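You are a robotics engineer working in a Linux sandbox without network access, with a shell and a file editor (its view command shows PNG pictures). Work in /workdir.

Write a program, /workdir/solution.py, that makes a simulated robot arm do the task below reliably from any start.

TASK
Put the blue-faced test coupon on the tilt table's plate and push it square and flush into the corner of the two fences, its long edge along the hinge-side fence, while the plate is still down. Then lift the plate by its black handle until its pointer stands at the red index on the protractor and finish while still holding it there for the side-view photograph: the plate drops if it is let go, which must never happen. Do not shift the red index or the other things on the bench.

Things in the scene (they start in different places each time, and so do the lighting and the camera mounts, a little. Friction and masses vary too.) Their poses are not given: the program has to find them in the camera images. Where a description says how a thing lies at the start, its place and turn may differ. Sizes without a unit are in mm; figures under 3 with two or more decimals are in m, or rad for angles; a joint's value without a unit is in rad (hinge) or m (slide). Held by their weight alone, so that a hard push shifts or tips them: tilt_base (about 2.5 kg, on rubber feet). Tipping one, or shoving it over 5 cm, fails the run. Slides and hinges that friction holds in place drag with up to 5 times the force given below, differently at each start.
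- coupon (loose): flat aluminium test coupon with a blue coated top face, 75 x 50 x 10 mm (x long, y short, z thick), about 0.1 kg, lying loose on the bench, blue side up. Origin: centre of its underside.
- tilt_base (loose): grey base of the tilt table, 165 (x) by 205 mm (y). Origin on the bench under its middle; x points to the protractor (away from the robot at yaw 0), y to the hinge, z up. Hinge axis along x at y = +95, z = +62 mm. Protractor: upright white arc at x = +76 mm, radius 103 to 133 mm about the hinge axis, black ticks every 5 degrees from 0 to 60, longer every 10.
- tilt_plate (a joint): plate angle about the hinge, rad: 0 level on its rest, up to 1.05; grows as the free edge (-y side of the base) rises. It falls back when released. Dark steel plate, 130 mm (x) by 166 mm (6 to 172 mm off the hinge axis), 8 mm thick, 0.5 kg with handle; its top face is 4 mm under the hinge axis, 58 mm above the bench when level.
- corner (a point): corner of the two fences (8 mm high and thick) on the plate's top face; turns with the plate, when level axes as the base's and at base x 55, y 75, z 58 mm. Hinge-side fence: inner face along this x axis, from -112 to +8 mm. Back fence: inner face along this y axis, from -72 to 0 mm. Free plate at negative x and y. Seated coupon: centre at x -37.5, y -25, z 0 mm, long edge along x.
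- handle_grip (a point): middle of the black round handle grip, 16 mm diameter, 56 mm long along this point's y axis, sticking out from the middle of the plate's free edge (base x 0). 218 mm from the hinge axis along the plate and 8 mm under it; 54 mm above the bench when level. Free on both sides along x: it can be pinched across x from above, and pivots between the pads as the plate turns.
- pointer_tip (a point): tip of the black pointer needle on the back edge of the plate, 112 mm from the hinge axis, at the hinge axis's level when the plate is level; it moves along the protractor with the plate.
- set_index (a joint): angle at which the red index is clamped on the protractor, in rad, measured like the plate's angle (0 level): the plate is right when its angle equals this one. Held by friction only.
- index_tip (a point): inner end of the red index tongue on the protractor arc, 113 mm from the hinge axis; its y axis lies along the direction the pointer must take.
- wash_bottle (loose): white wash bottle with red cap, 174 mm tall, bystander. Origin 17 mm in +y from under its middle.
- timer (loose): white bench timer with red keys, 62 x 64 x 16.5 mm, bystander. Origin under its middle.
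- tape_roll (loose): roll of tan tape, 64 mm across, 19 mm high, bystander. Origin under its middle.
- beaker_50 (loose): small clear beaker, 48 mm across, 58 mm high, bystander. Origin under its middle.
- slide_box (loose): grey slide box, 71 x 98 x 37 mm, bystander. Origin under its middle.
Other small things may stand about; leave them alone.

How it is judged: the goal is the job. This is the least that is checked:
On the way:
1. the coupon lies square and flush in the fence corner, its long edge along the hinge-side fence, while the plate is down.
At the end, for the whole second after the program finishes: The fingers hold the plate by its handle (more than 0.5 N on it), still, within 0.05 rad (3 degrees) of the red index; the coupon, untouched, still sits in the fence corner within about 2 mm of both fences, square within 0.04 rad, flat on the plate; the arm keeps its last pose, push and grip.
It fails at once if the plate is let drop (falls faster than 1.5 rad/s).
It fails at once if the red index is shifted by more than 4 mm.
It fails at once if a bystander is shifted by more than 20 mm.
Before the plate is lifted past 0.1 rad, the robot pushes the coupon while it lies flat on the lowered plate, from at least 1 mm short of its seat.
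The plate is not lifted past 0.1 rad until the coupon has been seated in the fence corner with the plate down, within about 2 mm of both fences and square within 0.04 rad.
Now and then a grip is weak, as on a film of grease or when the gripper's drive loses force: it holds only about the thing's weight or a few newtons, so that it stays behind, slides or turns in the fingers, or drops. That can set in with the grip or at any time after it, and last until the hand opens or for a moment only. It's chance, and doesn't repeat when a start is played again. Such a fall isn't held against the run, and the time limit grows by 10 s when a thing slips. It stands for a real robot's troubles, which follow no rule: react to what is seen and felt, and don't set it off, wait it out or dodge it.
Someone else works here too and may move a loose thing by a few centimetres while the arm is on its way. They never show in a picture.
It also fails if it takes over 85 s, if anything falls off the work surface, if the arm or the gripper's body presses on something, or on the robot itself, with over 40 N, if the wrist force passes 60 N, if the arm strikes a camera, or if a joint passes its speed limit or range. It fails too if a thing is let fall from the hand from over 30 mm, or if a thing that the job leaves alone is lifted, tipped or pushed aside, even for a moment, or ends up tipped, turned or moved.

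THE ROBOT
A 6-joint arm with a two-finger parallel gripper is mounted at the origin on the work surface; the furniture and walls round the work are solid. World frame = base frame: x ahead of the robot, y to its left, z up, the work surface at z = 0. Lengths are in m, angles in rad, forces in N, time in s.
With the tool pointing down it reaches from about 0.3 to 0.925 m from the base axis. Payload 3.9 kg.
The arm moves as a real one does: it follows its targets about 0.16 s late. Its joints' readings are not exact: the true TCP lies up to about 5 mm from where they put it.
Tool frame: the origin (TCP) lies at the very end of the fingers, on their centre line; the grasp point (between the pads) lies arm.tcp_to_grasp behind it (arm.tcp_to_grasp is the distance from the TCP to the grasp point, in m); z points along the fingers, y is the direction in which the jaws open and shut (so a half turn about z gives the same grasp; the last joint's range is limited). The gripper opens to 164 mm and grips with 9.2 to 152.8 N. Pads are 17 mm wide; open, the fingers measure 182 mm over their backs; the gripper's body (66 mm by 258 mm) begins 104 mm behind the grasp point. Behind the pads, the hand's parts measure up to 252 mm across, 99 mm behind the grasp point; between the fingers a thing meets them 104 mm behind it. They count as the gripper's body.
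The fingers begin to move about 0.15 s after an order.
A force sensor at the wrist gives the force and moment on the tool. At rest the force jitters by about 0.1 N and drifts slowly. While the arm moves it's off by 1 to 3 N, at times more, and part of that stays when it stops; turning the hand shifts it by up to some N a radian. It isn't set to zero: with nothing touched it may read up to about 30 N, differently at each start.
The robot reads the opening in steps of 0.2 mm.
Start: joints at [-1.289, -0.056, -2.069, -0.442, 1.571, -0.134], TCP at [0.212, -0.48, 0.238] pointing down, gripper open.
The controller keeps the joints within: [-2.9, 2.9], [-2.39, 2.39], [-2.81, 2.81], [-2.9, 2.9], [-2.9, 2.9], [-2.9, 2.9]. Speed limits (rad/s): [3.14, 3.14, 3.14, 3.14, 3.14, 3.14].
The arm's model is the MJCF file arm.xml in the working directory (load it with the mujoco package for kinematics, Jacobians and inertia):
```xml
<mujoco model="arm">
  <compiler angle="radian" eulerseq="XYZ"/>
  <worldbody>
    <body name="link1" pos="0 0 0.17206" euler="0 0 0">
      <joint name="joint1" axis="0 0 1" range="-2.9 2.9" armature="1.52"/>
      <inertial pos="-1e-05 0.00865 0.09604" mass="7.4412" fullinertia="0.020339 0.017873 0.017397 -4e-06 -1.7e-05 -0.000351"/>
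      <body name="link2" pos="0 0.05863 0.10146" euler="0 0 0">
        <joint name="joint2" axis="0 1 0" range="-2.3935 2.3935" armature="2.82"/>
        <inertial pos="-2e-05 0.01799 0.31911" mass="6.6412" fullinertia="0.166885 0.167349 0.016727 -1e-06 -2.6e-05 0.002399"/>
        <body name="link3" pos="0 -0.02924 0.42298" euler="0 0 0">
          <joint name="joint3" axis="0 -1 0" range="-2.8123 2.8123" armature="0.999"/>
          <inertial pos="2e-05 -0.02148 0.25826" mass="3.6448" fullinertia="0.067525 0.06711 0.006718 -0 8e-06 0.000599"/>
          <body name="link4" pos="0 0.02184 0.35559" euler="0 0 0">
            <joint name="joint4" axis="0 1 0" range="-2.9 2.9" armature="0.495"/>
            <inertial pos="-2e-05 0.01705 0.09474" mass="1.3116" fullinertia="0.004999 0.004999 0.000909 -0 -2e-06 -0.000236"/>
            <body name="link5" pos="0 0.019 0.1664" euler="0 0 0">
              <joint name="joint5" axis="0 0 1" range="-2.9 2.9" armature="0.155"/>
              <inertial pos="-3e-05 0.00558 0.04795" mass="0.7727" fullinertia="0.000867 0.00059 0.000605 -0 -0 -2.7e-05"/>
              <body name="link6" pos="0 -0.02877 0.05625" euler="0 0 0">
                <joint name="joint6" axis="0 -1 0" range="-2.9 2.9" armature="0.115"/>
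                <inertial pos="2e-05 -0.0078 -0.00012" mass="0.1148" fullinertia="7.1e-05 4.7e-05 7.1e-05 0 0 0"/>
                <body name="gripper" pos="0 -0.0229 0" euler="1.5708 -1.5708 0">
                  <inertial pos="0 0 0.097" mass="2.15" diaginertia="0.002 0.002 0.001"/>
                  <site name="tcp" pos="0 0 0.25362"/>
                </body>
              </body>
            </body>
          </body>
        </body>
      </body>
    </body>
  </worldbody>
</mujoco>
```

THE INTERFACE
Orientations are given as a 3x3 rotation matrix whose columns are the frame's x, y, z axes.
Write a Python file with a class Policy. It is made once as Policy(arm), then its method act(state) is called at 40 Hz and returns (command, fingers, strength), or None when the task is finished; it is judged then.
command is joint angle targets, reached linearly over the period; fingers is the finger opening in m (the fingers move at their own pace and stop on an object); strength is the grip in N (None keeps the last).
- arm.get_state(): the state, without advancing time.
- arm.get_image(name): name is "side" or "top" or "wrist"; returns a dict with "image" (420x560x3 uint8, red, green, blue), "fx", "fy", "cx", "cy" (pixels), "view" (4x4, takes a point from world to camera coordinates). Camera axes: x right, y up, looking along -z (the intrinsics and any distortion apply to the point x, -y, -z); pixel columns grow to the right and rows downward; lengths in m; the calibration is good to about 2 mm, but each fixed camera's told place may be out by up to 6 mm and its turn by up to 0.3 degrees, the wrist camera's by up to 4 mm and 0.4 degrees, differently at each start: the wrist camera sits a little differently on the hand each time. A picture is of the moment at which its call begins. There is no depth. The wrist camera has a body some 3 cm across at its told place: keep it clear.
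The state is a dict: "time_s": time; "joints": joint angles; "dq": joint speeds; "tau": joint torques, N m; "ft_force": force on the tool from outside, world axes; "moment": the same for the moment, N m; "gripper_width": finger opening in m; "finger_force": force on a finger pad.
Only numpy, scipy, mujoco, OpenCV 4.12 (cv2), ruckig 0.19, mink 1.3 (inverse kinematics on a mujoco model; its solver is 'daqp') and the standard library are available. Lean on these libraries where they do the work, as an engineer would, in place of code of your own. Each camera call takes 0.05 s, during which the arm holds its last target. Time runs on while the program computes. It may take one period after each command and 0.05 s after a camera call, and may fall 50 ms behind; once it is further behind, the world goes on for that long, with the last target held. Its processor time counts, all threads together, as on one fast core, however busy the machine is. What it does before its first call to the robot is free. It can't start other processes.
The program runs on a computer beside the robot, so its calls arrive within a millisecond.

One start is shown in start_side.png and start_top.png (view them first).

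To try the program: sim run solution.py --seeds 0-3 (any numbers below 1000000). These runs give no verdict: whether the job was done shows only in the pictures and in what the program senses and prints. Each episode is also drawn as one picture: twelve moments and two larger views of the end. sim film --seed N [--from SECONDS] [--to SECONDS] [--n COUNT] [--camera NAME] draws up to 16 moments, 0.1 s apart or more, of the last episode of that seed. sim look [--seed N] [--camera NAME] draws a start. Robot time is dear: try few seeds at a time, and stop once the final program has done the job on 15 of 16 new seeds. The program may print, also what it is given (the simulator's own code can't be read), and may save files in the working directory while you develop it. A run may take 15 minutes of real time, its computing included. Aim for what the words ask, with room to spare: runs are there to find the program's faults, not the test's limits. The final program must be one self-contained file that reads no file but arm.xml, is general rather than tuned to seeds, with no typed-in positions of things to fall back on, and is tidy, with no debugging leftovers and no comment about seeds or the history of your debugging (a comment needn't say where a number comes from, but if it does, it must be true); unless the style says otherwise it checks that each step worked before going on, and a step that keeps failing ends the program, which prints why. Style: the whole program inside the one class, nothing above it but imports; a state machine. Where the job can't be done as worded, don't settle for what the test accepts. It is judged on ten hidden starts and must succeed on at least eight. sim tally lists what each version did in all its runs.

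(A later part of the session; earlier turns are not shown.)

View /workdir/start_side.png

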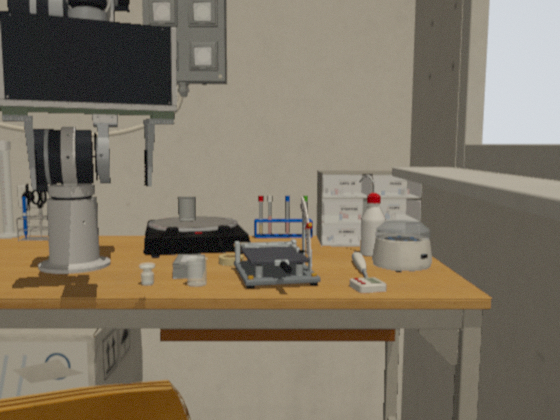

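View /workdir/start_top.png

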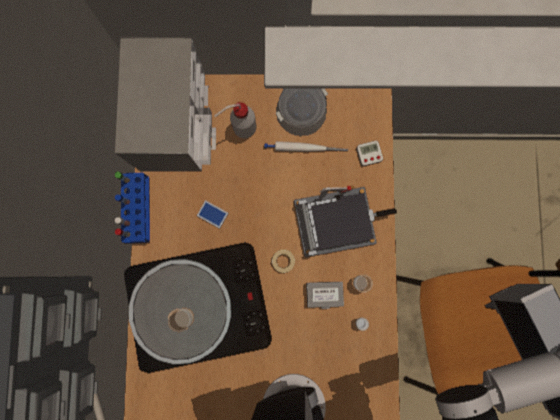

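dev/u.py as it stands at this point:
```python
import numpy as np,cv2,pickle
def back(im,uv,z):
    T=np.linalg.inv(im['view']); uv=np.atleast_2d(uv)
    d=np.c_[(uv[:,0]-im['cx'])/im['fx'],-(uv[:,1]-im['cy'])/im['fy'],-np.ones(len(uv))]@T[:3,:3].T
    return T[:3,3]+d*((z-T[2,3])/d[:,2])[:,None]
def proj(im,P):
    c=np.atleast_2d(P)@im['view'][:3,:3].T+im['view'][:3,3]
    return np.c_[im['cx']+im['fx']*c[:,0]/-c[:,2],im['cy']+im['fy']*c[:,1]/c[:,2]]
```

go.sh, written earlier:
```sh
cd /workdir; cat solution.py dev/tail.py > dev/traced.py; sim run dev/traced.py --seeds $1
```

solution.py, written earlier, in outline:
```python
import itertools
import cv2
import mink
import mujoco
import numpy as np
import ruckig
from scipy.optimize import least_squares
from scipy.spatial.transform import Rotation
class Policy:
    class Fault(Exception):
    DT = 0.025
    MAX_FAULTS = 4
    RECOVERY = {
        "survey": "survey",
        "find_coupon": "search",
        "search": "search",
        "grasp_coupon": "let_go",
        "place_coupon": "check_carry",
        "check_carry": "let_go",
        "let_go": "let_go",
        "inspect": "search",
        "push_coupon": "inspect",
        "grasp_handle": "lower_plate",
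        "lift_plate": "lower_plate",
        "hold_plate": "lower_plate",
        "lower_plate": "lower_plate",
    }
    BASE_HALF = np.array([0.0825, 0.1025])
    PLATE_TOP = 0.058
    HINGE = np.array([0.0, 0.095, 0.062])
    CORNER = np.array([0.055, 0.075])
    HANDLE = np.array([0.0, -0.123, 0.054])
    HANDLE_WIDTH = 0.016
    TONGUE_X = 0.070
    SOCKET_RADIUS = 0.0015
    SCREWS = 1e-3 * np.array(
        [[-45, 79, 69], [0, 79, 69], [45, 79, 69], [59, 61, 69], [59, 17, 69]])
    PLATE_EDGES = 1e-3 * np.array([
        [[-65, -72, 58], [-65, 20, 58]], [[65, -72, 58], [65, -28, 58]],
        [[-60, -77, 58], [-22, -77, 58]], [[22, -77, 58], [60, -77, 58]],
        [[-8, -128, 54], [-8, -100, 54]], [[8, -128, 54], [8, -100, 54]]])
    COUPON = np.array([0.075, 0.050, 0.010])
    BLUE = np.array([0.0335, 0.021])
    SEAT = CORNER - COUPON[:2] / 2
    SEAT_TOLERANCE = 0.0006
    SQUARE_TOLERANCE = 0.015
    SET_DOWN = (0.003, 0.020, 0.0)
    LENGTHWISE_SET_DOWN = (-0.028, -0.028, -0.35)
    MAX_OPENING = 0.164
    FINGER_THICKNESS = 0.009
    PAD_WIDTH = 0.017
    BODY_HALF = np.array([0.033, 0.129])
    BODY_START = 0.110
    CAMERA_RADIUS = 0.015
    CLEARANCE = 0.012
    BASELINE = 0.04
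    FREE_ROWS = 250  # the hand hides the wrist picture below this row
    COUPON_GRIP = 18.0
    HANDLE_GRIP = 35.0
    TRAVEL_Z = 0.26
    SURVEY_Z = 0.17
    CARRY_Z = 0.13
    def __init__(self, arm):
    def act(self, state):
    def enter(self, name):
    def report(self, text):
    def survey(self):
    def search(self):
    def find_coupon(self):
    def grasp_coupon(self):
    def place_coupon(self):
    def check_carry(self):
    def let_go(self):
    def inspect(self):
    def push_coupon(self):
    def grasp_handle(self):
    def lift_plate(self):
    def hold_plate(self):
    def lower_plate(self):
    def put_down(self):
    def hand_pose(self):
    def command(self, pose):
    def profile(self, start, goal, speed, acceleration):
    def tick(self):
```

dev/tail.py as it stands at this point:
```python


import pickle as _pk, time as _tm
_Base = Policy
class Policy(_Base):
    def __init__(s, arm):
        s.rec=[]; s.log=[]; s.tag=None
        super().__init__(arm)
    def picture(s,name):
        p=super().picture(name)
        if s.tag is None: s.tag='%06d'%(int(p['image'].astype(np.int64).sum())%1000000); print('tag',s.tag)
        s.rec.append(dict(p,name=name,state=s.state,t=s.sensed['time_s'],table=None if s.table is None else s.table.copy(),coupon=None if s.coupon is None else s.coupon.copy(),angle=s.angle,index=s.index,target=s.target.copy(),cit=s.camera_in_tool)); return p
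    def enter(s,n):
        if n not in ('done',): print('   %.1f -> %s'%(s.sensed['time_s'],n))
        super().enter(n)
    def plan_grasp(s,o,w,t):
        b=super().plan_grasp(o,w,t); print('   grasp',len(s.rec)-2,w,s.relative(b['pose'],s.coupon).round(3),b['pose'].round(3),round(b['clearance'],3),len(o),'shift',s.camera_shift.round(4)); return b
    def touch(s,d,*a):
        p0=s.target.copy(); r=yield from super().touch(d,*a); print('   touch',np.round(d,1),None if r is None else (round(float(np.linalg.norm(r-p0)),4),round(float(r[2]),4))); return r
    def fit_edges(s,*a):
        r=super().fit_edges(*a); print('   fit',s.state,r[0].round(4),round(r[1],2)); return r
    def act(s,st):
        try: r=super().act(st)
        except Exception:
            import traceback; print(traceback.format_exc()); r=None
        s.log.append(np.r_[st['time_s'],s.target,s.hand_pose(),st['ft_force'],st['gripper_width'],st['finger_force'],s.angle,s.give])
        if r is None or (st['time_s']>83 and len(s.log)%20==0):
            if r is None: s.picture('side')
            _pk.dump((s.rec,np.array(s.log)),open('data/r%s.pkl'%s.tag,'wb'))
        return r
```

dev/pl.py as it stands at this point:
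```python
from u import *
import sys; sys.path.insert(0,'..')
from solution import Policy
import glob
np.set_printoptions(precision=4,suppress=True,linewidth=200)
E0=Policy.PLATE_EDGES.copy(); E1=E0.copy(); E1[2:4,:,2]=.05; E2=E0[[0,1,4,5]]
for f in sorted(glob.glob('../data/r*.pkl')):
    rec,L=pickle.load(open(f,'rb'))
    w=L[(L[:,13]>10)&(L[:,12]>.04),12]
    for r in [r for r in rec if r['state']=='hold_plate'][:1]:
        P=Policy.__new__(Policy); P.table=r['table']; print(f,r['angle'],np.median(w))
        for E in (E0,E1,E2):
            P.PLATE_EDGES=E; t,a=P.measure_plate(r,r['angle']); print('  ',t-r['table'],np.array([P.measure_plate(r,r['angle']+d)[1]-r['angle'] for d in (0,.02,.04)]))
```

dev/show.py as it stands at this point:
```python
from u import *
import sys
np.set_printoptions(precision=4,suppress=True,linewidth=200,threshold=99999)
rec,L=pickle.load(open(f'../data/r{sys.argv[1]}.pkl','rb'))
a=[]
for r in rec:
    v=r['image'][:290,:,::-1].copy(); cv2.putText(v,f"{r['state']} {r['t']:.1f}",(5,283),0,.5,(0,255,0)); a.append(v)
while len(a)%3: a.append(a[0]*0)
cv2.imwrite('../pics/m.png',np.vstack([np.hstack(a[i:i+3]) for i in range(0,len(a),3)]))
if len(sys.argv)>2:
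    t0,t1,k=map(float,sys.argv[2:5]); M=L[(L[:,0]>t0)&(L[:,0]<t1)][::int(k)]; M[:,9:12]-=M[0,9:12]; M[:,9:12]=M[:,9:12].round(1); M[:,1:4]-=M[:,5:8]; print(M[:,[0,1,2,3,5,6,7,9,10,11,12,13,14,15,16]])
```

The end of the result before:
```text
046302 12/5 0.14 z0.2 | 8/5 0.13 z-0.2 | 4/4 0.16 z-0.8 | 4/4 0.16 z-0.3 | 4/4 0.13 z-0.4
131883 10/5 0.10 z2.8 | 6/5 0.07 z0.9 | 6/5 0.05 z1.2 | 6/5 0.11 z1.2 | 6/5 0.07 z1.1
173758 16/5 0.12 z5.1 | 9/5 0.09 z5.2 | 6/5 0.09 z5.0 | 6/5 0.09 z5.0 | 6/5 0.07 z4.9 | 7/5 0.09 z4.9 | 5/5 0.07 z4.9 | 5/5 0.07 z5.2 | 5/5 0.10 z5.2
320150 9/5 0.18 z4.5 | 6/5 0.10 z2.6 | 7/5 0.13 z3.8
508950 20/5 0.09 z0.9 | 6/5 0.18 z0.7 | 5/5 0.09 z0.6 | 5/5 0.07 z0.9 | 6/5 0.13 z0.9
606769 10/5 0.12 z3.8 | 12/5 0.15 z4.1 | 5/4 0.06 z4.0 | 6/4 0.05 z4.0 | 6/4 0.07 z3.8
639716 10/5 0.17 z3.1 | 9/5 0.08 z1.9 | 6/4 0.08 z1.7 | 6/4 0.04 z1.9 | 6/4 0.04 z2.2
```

```bash
cd /workdir/dev; sed -i "s/r=super().fit_edges(\*a); print('   fit',s.state,r\[0\].round(4),round(r\[1\],2)); return r/r=super().fit_edges(*a)\n        if r[1]<.8: print('   fit',s.state,r[0].round(4),round(r[1],2))\n        return r/; s/if n not in ('done',):/if n in ('lift_plate','place_coupon','lower_plate'):/" tail.py; sh go.sh 9; sh go.sh 15; sh go.sh 20-25
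```

```text
seed 9: stopped at 85.00 s: out of time (85.0 s, 0.52 s of it while the program computed)
  peaks (forces smoothed over 0.04 s; joint_speed as a share of its limit): {'wrist_N': 14.38, 'joint_speed': 0.68}; upsets: ['coupon was moved 22 mm at 13.8 s']
  printed:
    tag 320150
      6.4 s  index at 23.5 deg
       grasp 3 0.05 [-0.    0.04  0.    0.  ] [ 0.539  0.229  0.    -1.162] -0.018 2114 shift [-0.0004 -0.0036  0.    ]
       grasp 5 0.075 [-0.    -0.03   0.    -1.571] [0.566 0.272 0.    0.407] 0.019 2133 shift [-0.0004 -0.0036  0.    ]
       fit grasp_coupon [ 0.578   0.2447  0.     -1.1634  0.      0.    ] 0.0
     14.7 s  grasp_coupon: the coupon has moved
       grasp 9 0.05 [-0.    0.04  0.    0.  ] [ 0.52   0.217  0.    -1.162] 0.002 2267 shift [-0.0004 -0.0036  0.    ]
       grasp 11 0.075 [ 0.     0.     0.    -1.571] [0.559 0.234 0.    0.413] 0.061 1413 shift [-0.0004 -0.0036  0.    ]
       touch [ 0  0 -1] (0.0049, 0.0031)
       27.5 -> place_coupon
       touch [ 0  0 -1] (0.0104, 0.0628)
     36.2 s  coupon 46.7 mm from the back fence, 81.5 mm from the hinge-side fence, -0.360 rad off square
       touch [ 0  0 -1] (0.0031, 0.061)
       touch [-0.1  1.   0. ] (0.0035, 0.064)
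       touch [1.  0.2 0. ] (0.0028, 0.064)
     49.8 s  coupon -0.1 mm from the back fence, -0.1 mm from the hinge-side fence, -0.002 rad off square
       fit grasp_handle [ 0.5126 -0.1378  0.0088  0.1263  0.    ] 0.65
       53.9 -> lift_plate
     56.6 s  hold_plate: the handle has slipped, plate at 21.2 deg
       56.6 -> lower_plate
     62.7 s  coupon -0.1 mm from the back fence, -0.1 mm from the hinge-side fence, -0.001 rad off square
       fit grasp_handle [ 0.5123 -0.1379  0.0087  0.1228  0.    ] 0.64
       66.8 -> lift_plate
     69.5 s  hold_plate: the handle has slipped, plate at 21.2 deg
       69.5 -> lower_plate
     75.6 s  coupon -0.0 mm from the back fence, -0.0 mm from the hinge-side fence, -0.001 rad off square
       fit grasp_handle [ 0.5121 -0.138   0.0087  0.1204  0.    ] 0.64
       79.7 -> lift_plate
     82.4 s  hold_plate: the handle has slipped, plate at 21.2 deg
       82.4 -> lower_plate
seed 9 drawn, picture: /workdir/pics/film_11_9.png
1 run
seed 15: ran (47.82 s, 0.49 s of it while the program computed)
  peaks (forces smoothed over 0.04 s; joint_speed as a share of its limit): {'wrist_N': 9.67, 'joint_speed': 0.56}
  printed:
    tag 173758
      6.1 s  index at 32.5 deg
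       grasp 3 0.05 [0. 0. 0. 0.] [ 0.615  0.197  0.    -0.84 ] -0.032 3226 shift [0.0011 0.0023 0.    ]
       grasp 5 0.075 [-0.     0.03   0.    -1.571] [0.636 0.173 0.    0.733] 0.012 2366 shift [0.0011 0.0023 0.    ]
       touch [ 0  0 -1] (0.0049, 0.0031)
       17.8 -> place_coupon
       touch [ 0  0 -1] (0.0105, 0.0626)
     25.8 s  coupon 45.9 mm from the back fence, 78.6 mm from the hinge-side fence, -0.351 rad off square
       touch [ 0  0 -1] (0.0031, 0.061)
       touch [0.2 1.  0. ] (0.0029, 0.064)
       touch [ 1.  -0.1  0. ] (0.0028, 0.064)
     39.1 s  coupon -0.1 mm from the back fence, -0.0 mm from the hinge-side fence, 0.000 rad off square
       43.1 -> lift_plate
     46.5 s  holding the plate at 32.8 deg, index at 32.5 deg
seed 15 drawn, picture: /workdir/pics/film_12_15.png
1 run
seed 20: ran (42.33 s, 0.5 s of it while the program computed)
  peaks (forces smoothed over 0.04 s; joint_speed as a share of its limit): {'wrist_N': 18.19, 'joint_speed': 0.54}; upsets: ['coupon was moved 26 mm at 8.1 s']
  printed:
    tag 926635
      6.3 s  index at 37.1 deg
       grasp 4 0.05 [0. 0. 0. 0.] [0.468 0.274 0.    0.753] 0.039 1996 shift [ 0.001  -0.0015  0.    ]
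       touch [ 0  0 -1] (0.0052, 0.0028)
       15.9 -> place_coupon
       touch [ 0  0 -1] (0.0107, 0.0622)
     22.6 s  coupon 14.8 mm from the back fence, 30.9 mm from the hinge-side fence, -0.003 rad off square
       touch [ 0  0 -1] (0.0027, 0.0611)
       touch [-0.  1.  0.] (0.0036, 0.0641)
       touch [1.  0.1 0. ] (0.0027, 0.0641)
     33.3 s  coupon -0.1 mm from the back fence, -0.0 mm from the hinge-side fence, 0.000 rad off square
       37.4 -> lift_plate
     41.0 s  holding the plate at 36.5 deg, index at 37.1 deg
seed 21: ran (41.21 s, 0.51 s of it while the program computed)
  peaks (forces smoothed over 0.04 s; joint_speed as a share of its limit): {'wrist_N': 16.14, 'joint_speed': 0.57}
  printed:
    tag 636184
      6.2 s  index at 42.2 deg
       grasp 3 0.05 [0. 0. 0. 0.] [0.562 0.236 0.    0.704] 0.036 2233 shift [-0.0011 -0.0026  0.    ]
       touch [ 0  0 -1] (0.0051, 0.0029)
       14.8 -> place_coupon
       touch [ 0  0 -1] (0.0107, 0.0622)
     21.4 s  coupon 16.6 mm from the back fence, 30.3 mm from the hinge-side fence, -0.004 rad off square
       touch [ 0  0 -1] (0.0028, 0.0611)
       touch [0.2 1.  0. ] (0.0031, 0.0641)
       touch [ 1.  -0.1  0. ] (0.0031, 0.0641)
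     31.9 s  coupon -0.0 mm from the back fence, 0.0 mm from the hinge-side fence, -0.001 rad off square
       36.0 -> lift_plate
     39.9 s  holding the plate at 41.4 deg, index at 42.2 deg
seed 22: ran (40.27 s, 0.52 s of it while the program computed)
  peaks (forces smoothed over 0.04 s; joint_speed as a share of its limit): {'wrist_N': 17.96, 'joint_speed': 0.55}
  printed:
    tag 648502
      6.3 s  index at 23.7 deg
       grasp 3 0.05 [0. 0. 0. 0.] [0.475 0.229 0.    0.582] 0.044 1755 shift [ 0.0009 -0.0025  0.    ]
       touch [ 0  0 -1] (0.0052, 0.0028)
       14.9 -> place_coupon
       touch [ 0  0 -1] (0.0106, 0.0622)
     21.4 s  coupon 16.2 mm from the back fence, 30.6 mm from the hinge-side fence, -0.000 rad off square
       touch [ 0  0 -1] (0.0027, 0.0612)
       touch [-0.1  1.   0. ] (0.0033, 0.0642)
       touch [1.  0.2 0. ] (0.0032, 0.0642)
     32.1 s  coupon 0.0 mm from the back fence, -0.0 mm from the hinge-side fence, -0.001 rad off square
       fit grasp_handle [ 0.5599 -0.      0.0007  0.0679 -0.    ] 0.78
       36.1 -> lift_plate
     38.9 s  holding the plate at 23.4 deg, index at 23.7 deg
seed 23: stopped at 10.94 s: the arm or the gripper's body pressed on something with over 40 N (gripper body/arm wrist3 on wall_x1_c0) (10.94 s, 0.5 s of it while the program computed)
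  peaks (forces smoothed over 0.04 s; joint_speed as a share of its limit): {'wrist_N': 46.93, 'joint_speed': 0.53}; upsets: ['coupon was moved 27 mm at 7.7 s']
  printed:
    tag 698185
      6.2 s  index at 37.3 deg
       grasp 4 0.05 [0.   0.02 0.   0.  ] [0.556 0.337 0.    0.6  ] 0.0 4182 shift [ 0.0022 -0.0027  0.    ]
seed 24: ran (42.6 s, 0.5 s of it while the program computed)
  peaks (forces smoothed over 0.04 s; joint_speed as a share of its limit): {'wrist_N': 12.55, 'joint_speed': 0.54}; upsets: ['coupon was moved 35 mm at 8.3 s']
  printed:
    tag 743246
      6.3 s  index at 38.1 deg
       grasp 4 0.05 [0. 0. 0. 0.] [0.512 0.242 0.    0.966] 0.04 2243 shift [-0.0033  0.0017  0.    ]
       touch [ 0  0 -1] (0.005, 0.003)
       15.9 -> place_coupon
       touch [ 0  0 -1] (0.0107, 0.0623)
     22.8 s  coupon 16.6 mm from the back fence, 31.0 mm from the hinge-side fence, -0.001 rad off square
       touch [ 0  0 -1] (0.0028, 0.0611)
       touch [0. 1. 0.] (0.0037, 0.0641)
       touch [1.  0.1 0. ] (0.003, 0.0641)
     33.6 s  coupon -0.0 mm from the back fence, -0.0 mm from the hinge-side fence, -0.001 rad off square
       37.6 -> lift_plate
     41.2 s  holding the plate at 37.3 deg, index at 38.1 deg
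seed 25: ran (41.08 s, 0.5 s of it while the program computed)
  peaks (forces smoothed over 0.04 s; joint_speed as a share of its limit): {'wrist_N': 14.34, 'joint_speed': 0.54}
  printed:
    tag 751784
      6.3 s  index at 25.3 deg
       grasp 3 0.05 [0. 0. 0. 0.] [ 0.539  0.187  0.    -0.462] 0.025 1542 shift [0.0014 0.0015 0.    ]
       touch [ 0  0 -1] (0.0047, 0.0033)
       15.2 -> place_coupon
       touch [ 0  0 -1] (0.0106, 0.0627)
     21.9 s  coupon 15.2 mm from the back fence, 31.1 mm from the hinge-side fence, 0.004 rad off square
       touch [ 0  0 -1] (0.0031, 0.0611)
       touch [0.1 1.  0. ] (0.0037, 0.0641)
       touch [1. 0. 0.] (0.003, 0.0641)
     32.8 s  coupon -0.0 mm from the back fence, -0.0 mm from the hinge-side fence, -0.001 rad off square
       36.8 -> lift_plate
     39.7 s  holding the plate at 25.3 deg, index at 25.3 deg
seed 20 drawn, picture: /workdir/pics/film_18_20.png
seed 21 drawn, picture: /workdir/pics/film_18_21.png
seed 22 drawn, picture: /workdir/pics/film_18_22.png
seed 23 drawn, picture: /workdir/pics/film_18_23.png
seed 24 drawn, picture: /workdir/pics/film_18_24.png
seed 25 drawn, picture: /workdir/pics/film_18_25.png
6 run
```

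View /workdir/pics/film_18_23.png

```bash
cd /workdir/dev; cat > pl2.py <<'E'
from u import *
import sys,glob; sys.path.insert(0,'..')
from solution import Policy
from scipy.spatial.transform import Rotation
np.set_printoptions(precision=4,suppress=True,linewidth=200)
a=[]
for f in sorted(glob.glob('../data/r*.pkl')):
    rec,L=pickle.load(open(f,'rb'))
    h=[r for r in rec if r['state']=='hold_plate']; g=[r for r in rec if r['state']=='grasp_handle']
    if not h: continue
    P=Policy.__new__(Policy); P.table=g[0]['table']; t,_=P.measure_plate(g[0]); d=t-P.table; P.table=t
    t2,an=P.measure_plate(h[0],h[0]['angle']); print(f[9:15],d,t2-t,round(h[0]['angle'],3),np.array([P.measure_plate(h[0],h[0]['angle']+k)[1]-h[0]['angle'] for k in (0,.02,.04,.06)]))
    r=h[0]; A=r['index']; tip=P.project(r,P.to_world(t,P.HINGE+np.array([[.07,-.113*np.cos(A),.113*np.sin(A)]])))[0].astype(int)
    v=cv2.resize(cv2.getRectSubPix(r['image'][:,:,::-1].copy(),(70,80),tuple(map(float,tip))),None,fx=4,fy=4,interpolation=cv2.INTER_CUBIC); cv2.putText(v,f[9:15],(5,15),0,.5,(0,255,0)); a.append(v)
    if '320150' in f: extra=np.hstack([g[0]['image'][:280,:,::-1],r['image'][:280,:,::-1],r['image'][:280]*0])
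while len(a)%6: a.append(a[0]*0)
cv2.imwrite('../pics/m.png',np.vstack([extra]+[np.hstack(a[i:i+6]) for i in range(0,len(a),6)]))
E
python pl2.py
```

View /workdir/pics/m.png

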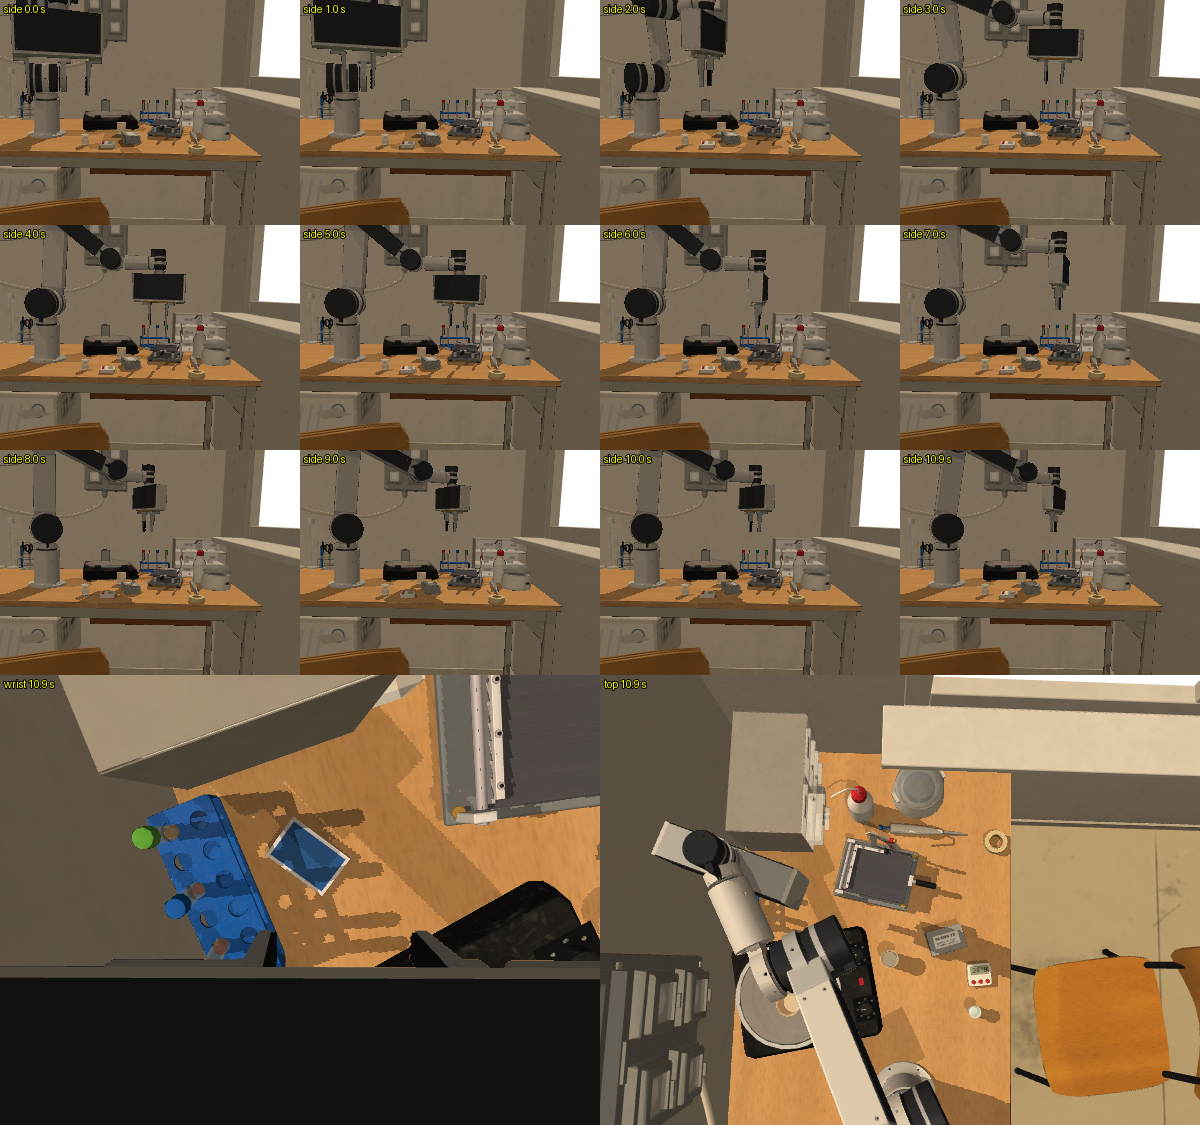

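```text
046302 [ 0.0017 -0.0009 -0.0004 -0.0014] [-0.0003  0.     -0.     -0.0011] 0.718 [-0.0096 -0.0093 -0.009  -0.0439]
131883 [ 0.0022 -0.001  -0.0001 -0.0005] [-0.0006  0.0005 -0.     -0.0065] 0.73 [-0.0111 -0.0111 -0.0247 -0.032 ]
173758 [ 0.0024 -0.0003 -0.0009 -0.0009] [-0.0012 -0.003   0.     -0.0012] 0.567 [ 0.0058  0.0063 -0.0058  0.0275]
320150 [-0.0006  0.0006  0.0049 -0.0024] [ 0.0012  0.0001 -0.     -0.0078] 0.41 [-0.04   -0.0399 -0.0398  0.1076]
508950 [ 0.0021 -0.0005 -0.0012 -0.0018] [-0.0006 -0.0032  0.      0.0025] 0.552 [ 0.0064  0.0068 -0.0039 -0.0095]
606769 [ 0.0013 -0.0033 -0.0015  0.0001] [-0.0003 -0.0014  0.      0.0022] 0.595 [ 0.0022  0.0022 -0.0104 -0.0105]
Traceback (most recent call last):
  File "/workdir/dev/pl2.py", line 12, in <module>
    t2,an=P.measure_plate(h[0],h[0]['angle']); print(f[9:15],d,t2-t,round(h[0]['angle'],3),np.array([P.measure_plate(h[0],h[0]['angle']+k)[1]-h[0]['angle'] for k in (0,.02,.04,.06)]))
                                                                                                     ~~~~~~~~~~~~~~~^^^^^^^^^^^^^^^^^^^^^^
  File "/workdir/dev/../solution.py", line 836, in measure_plate
    raise self.Fault("the plate is not where it should be")
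solution.Policy.Fault: the plate is not where it should be
```

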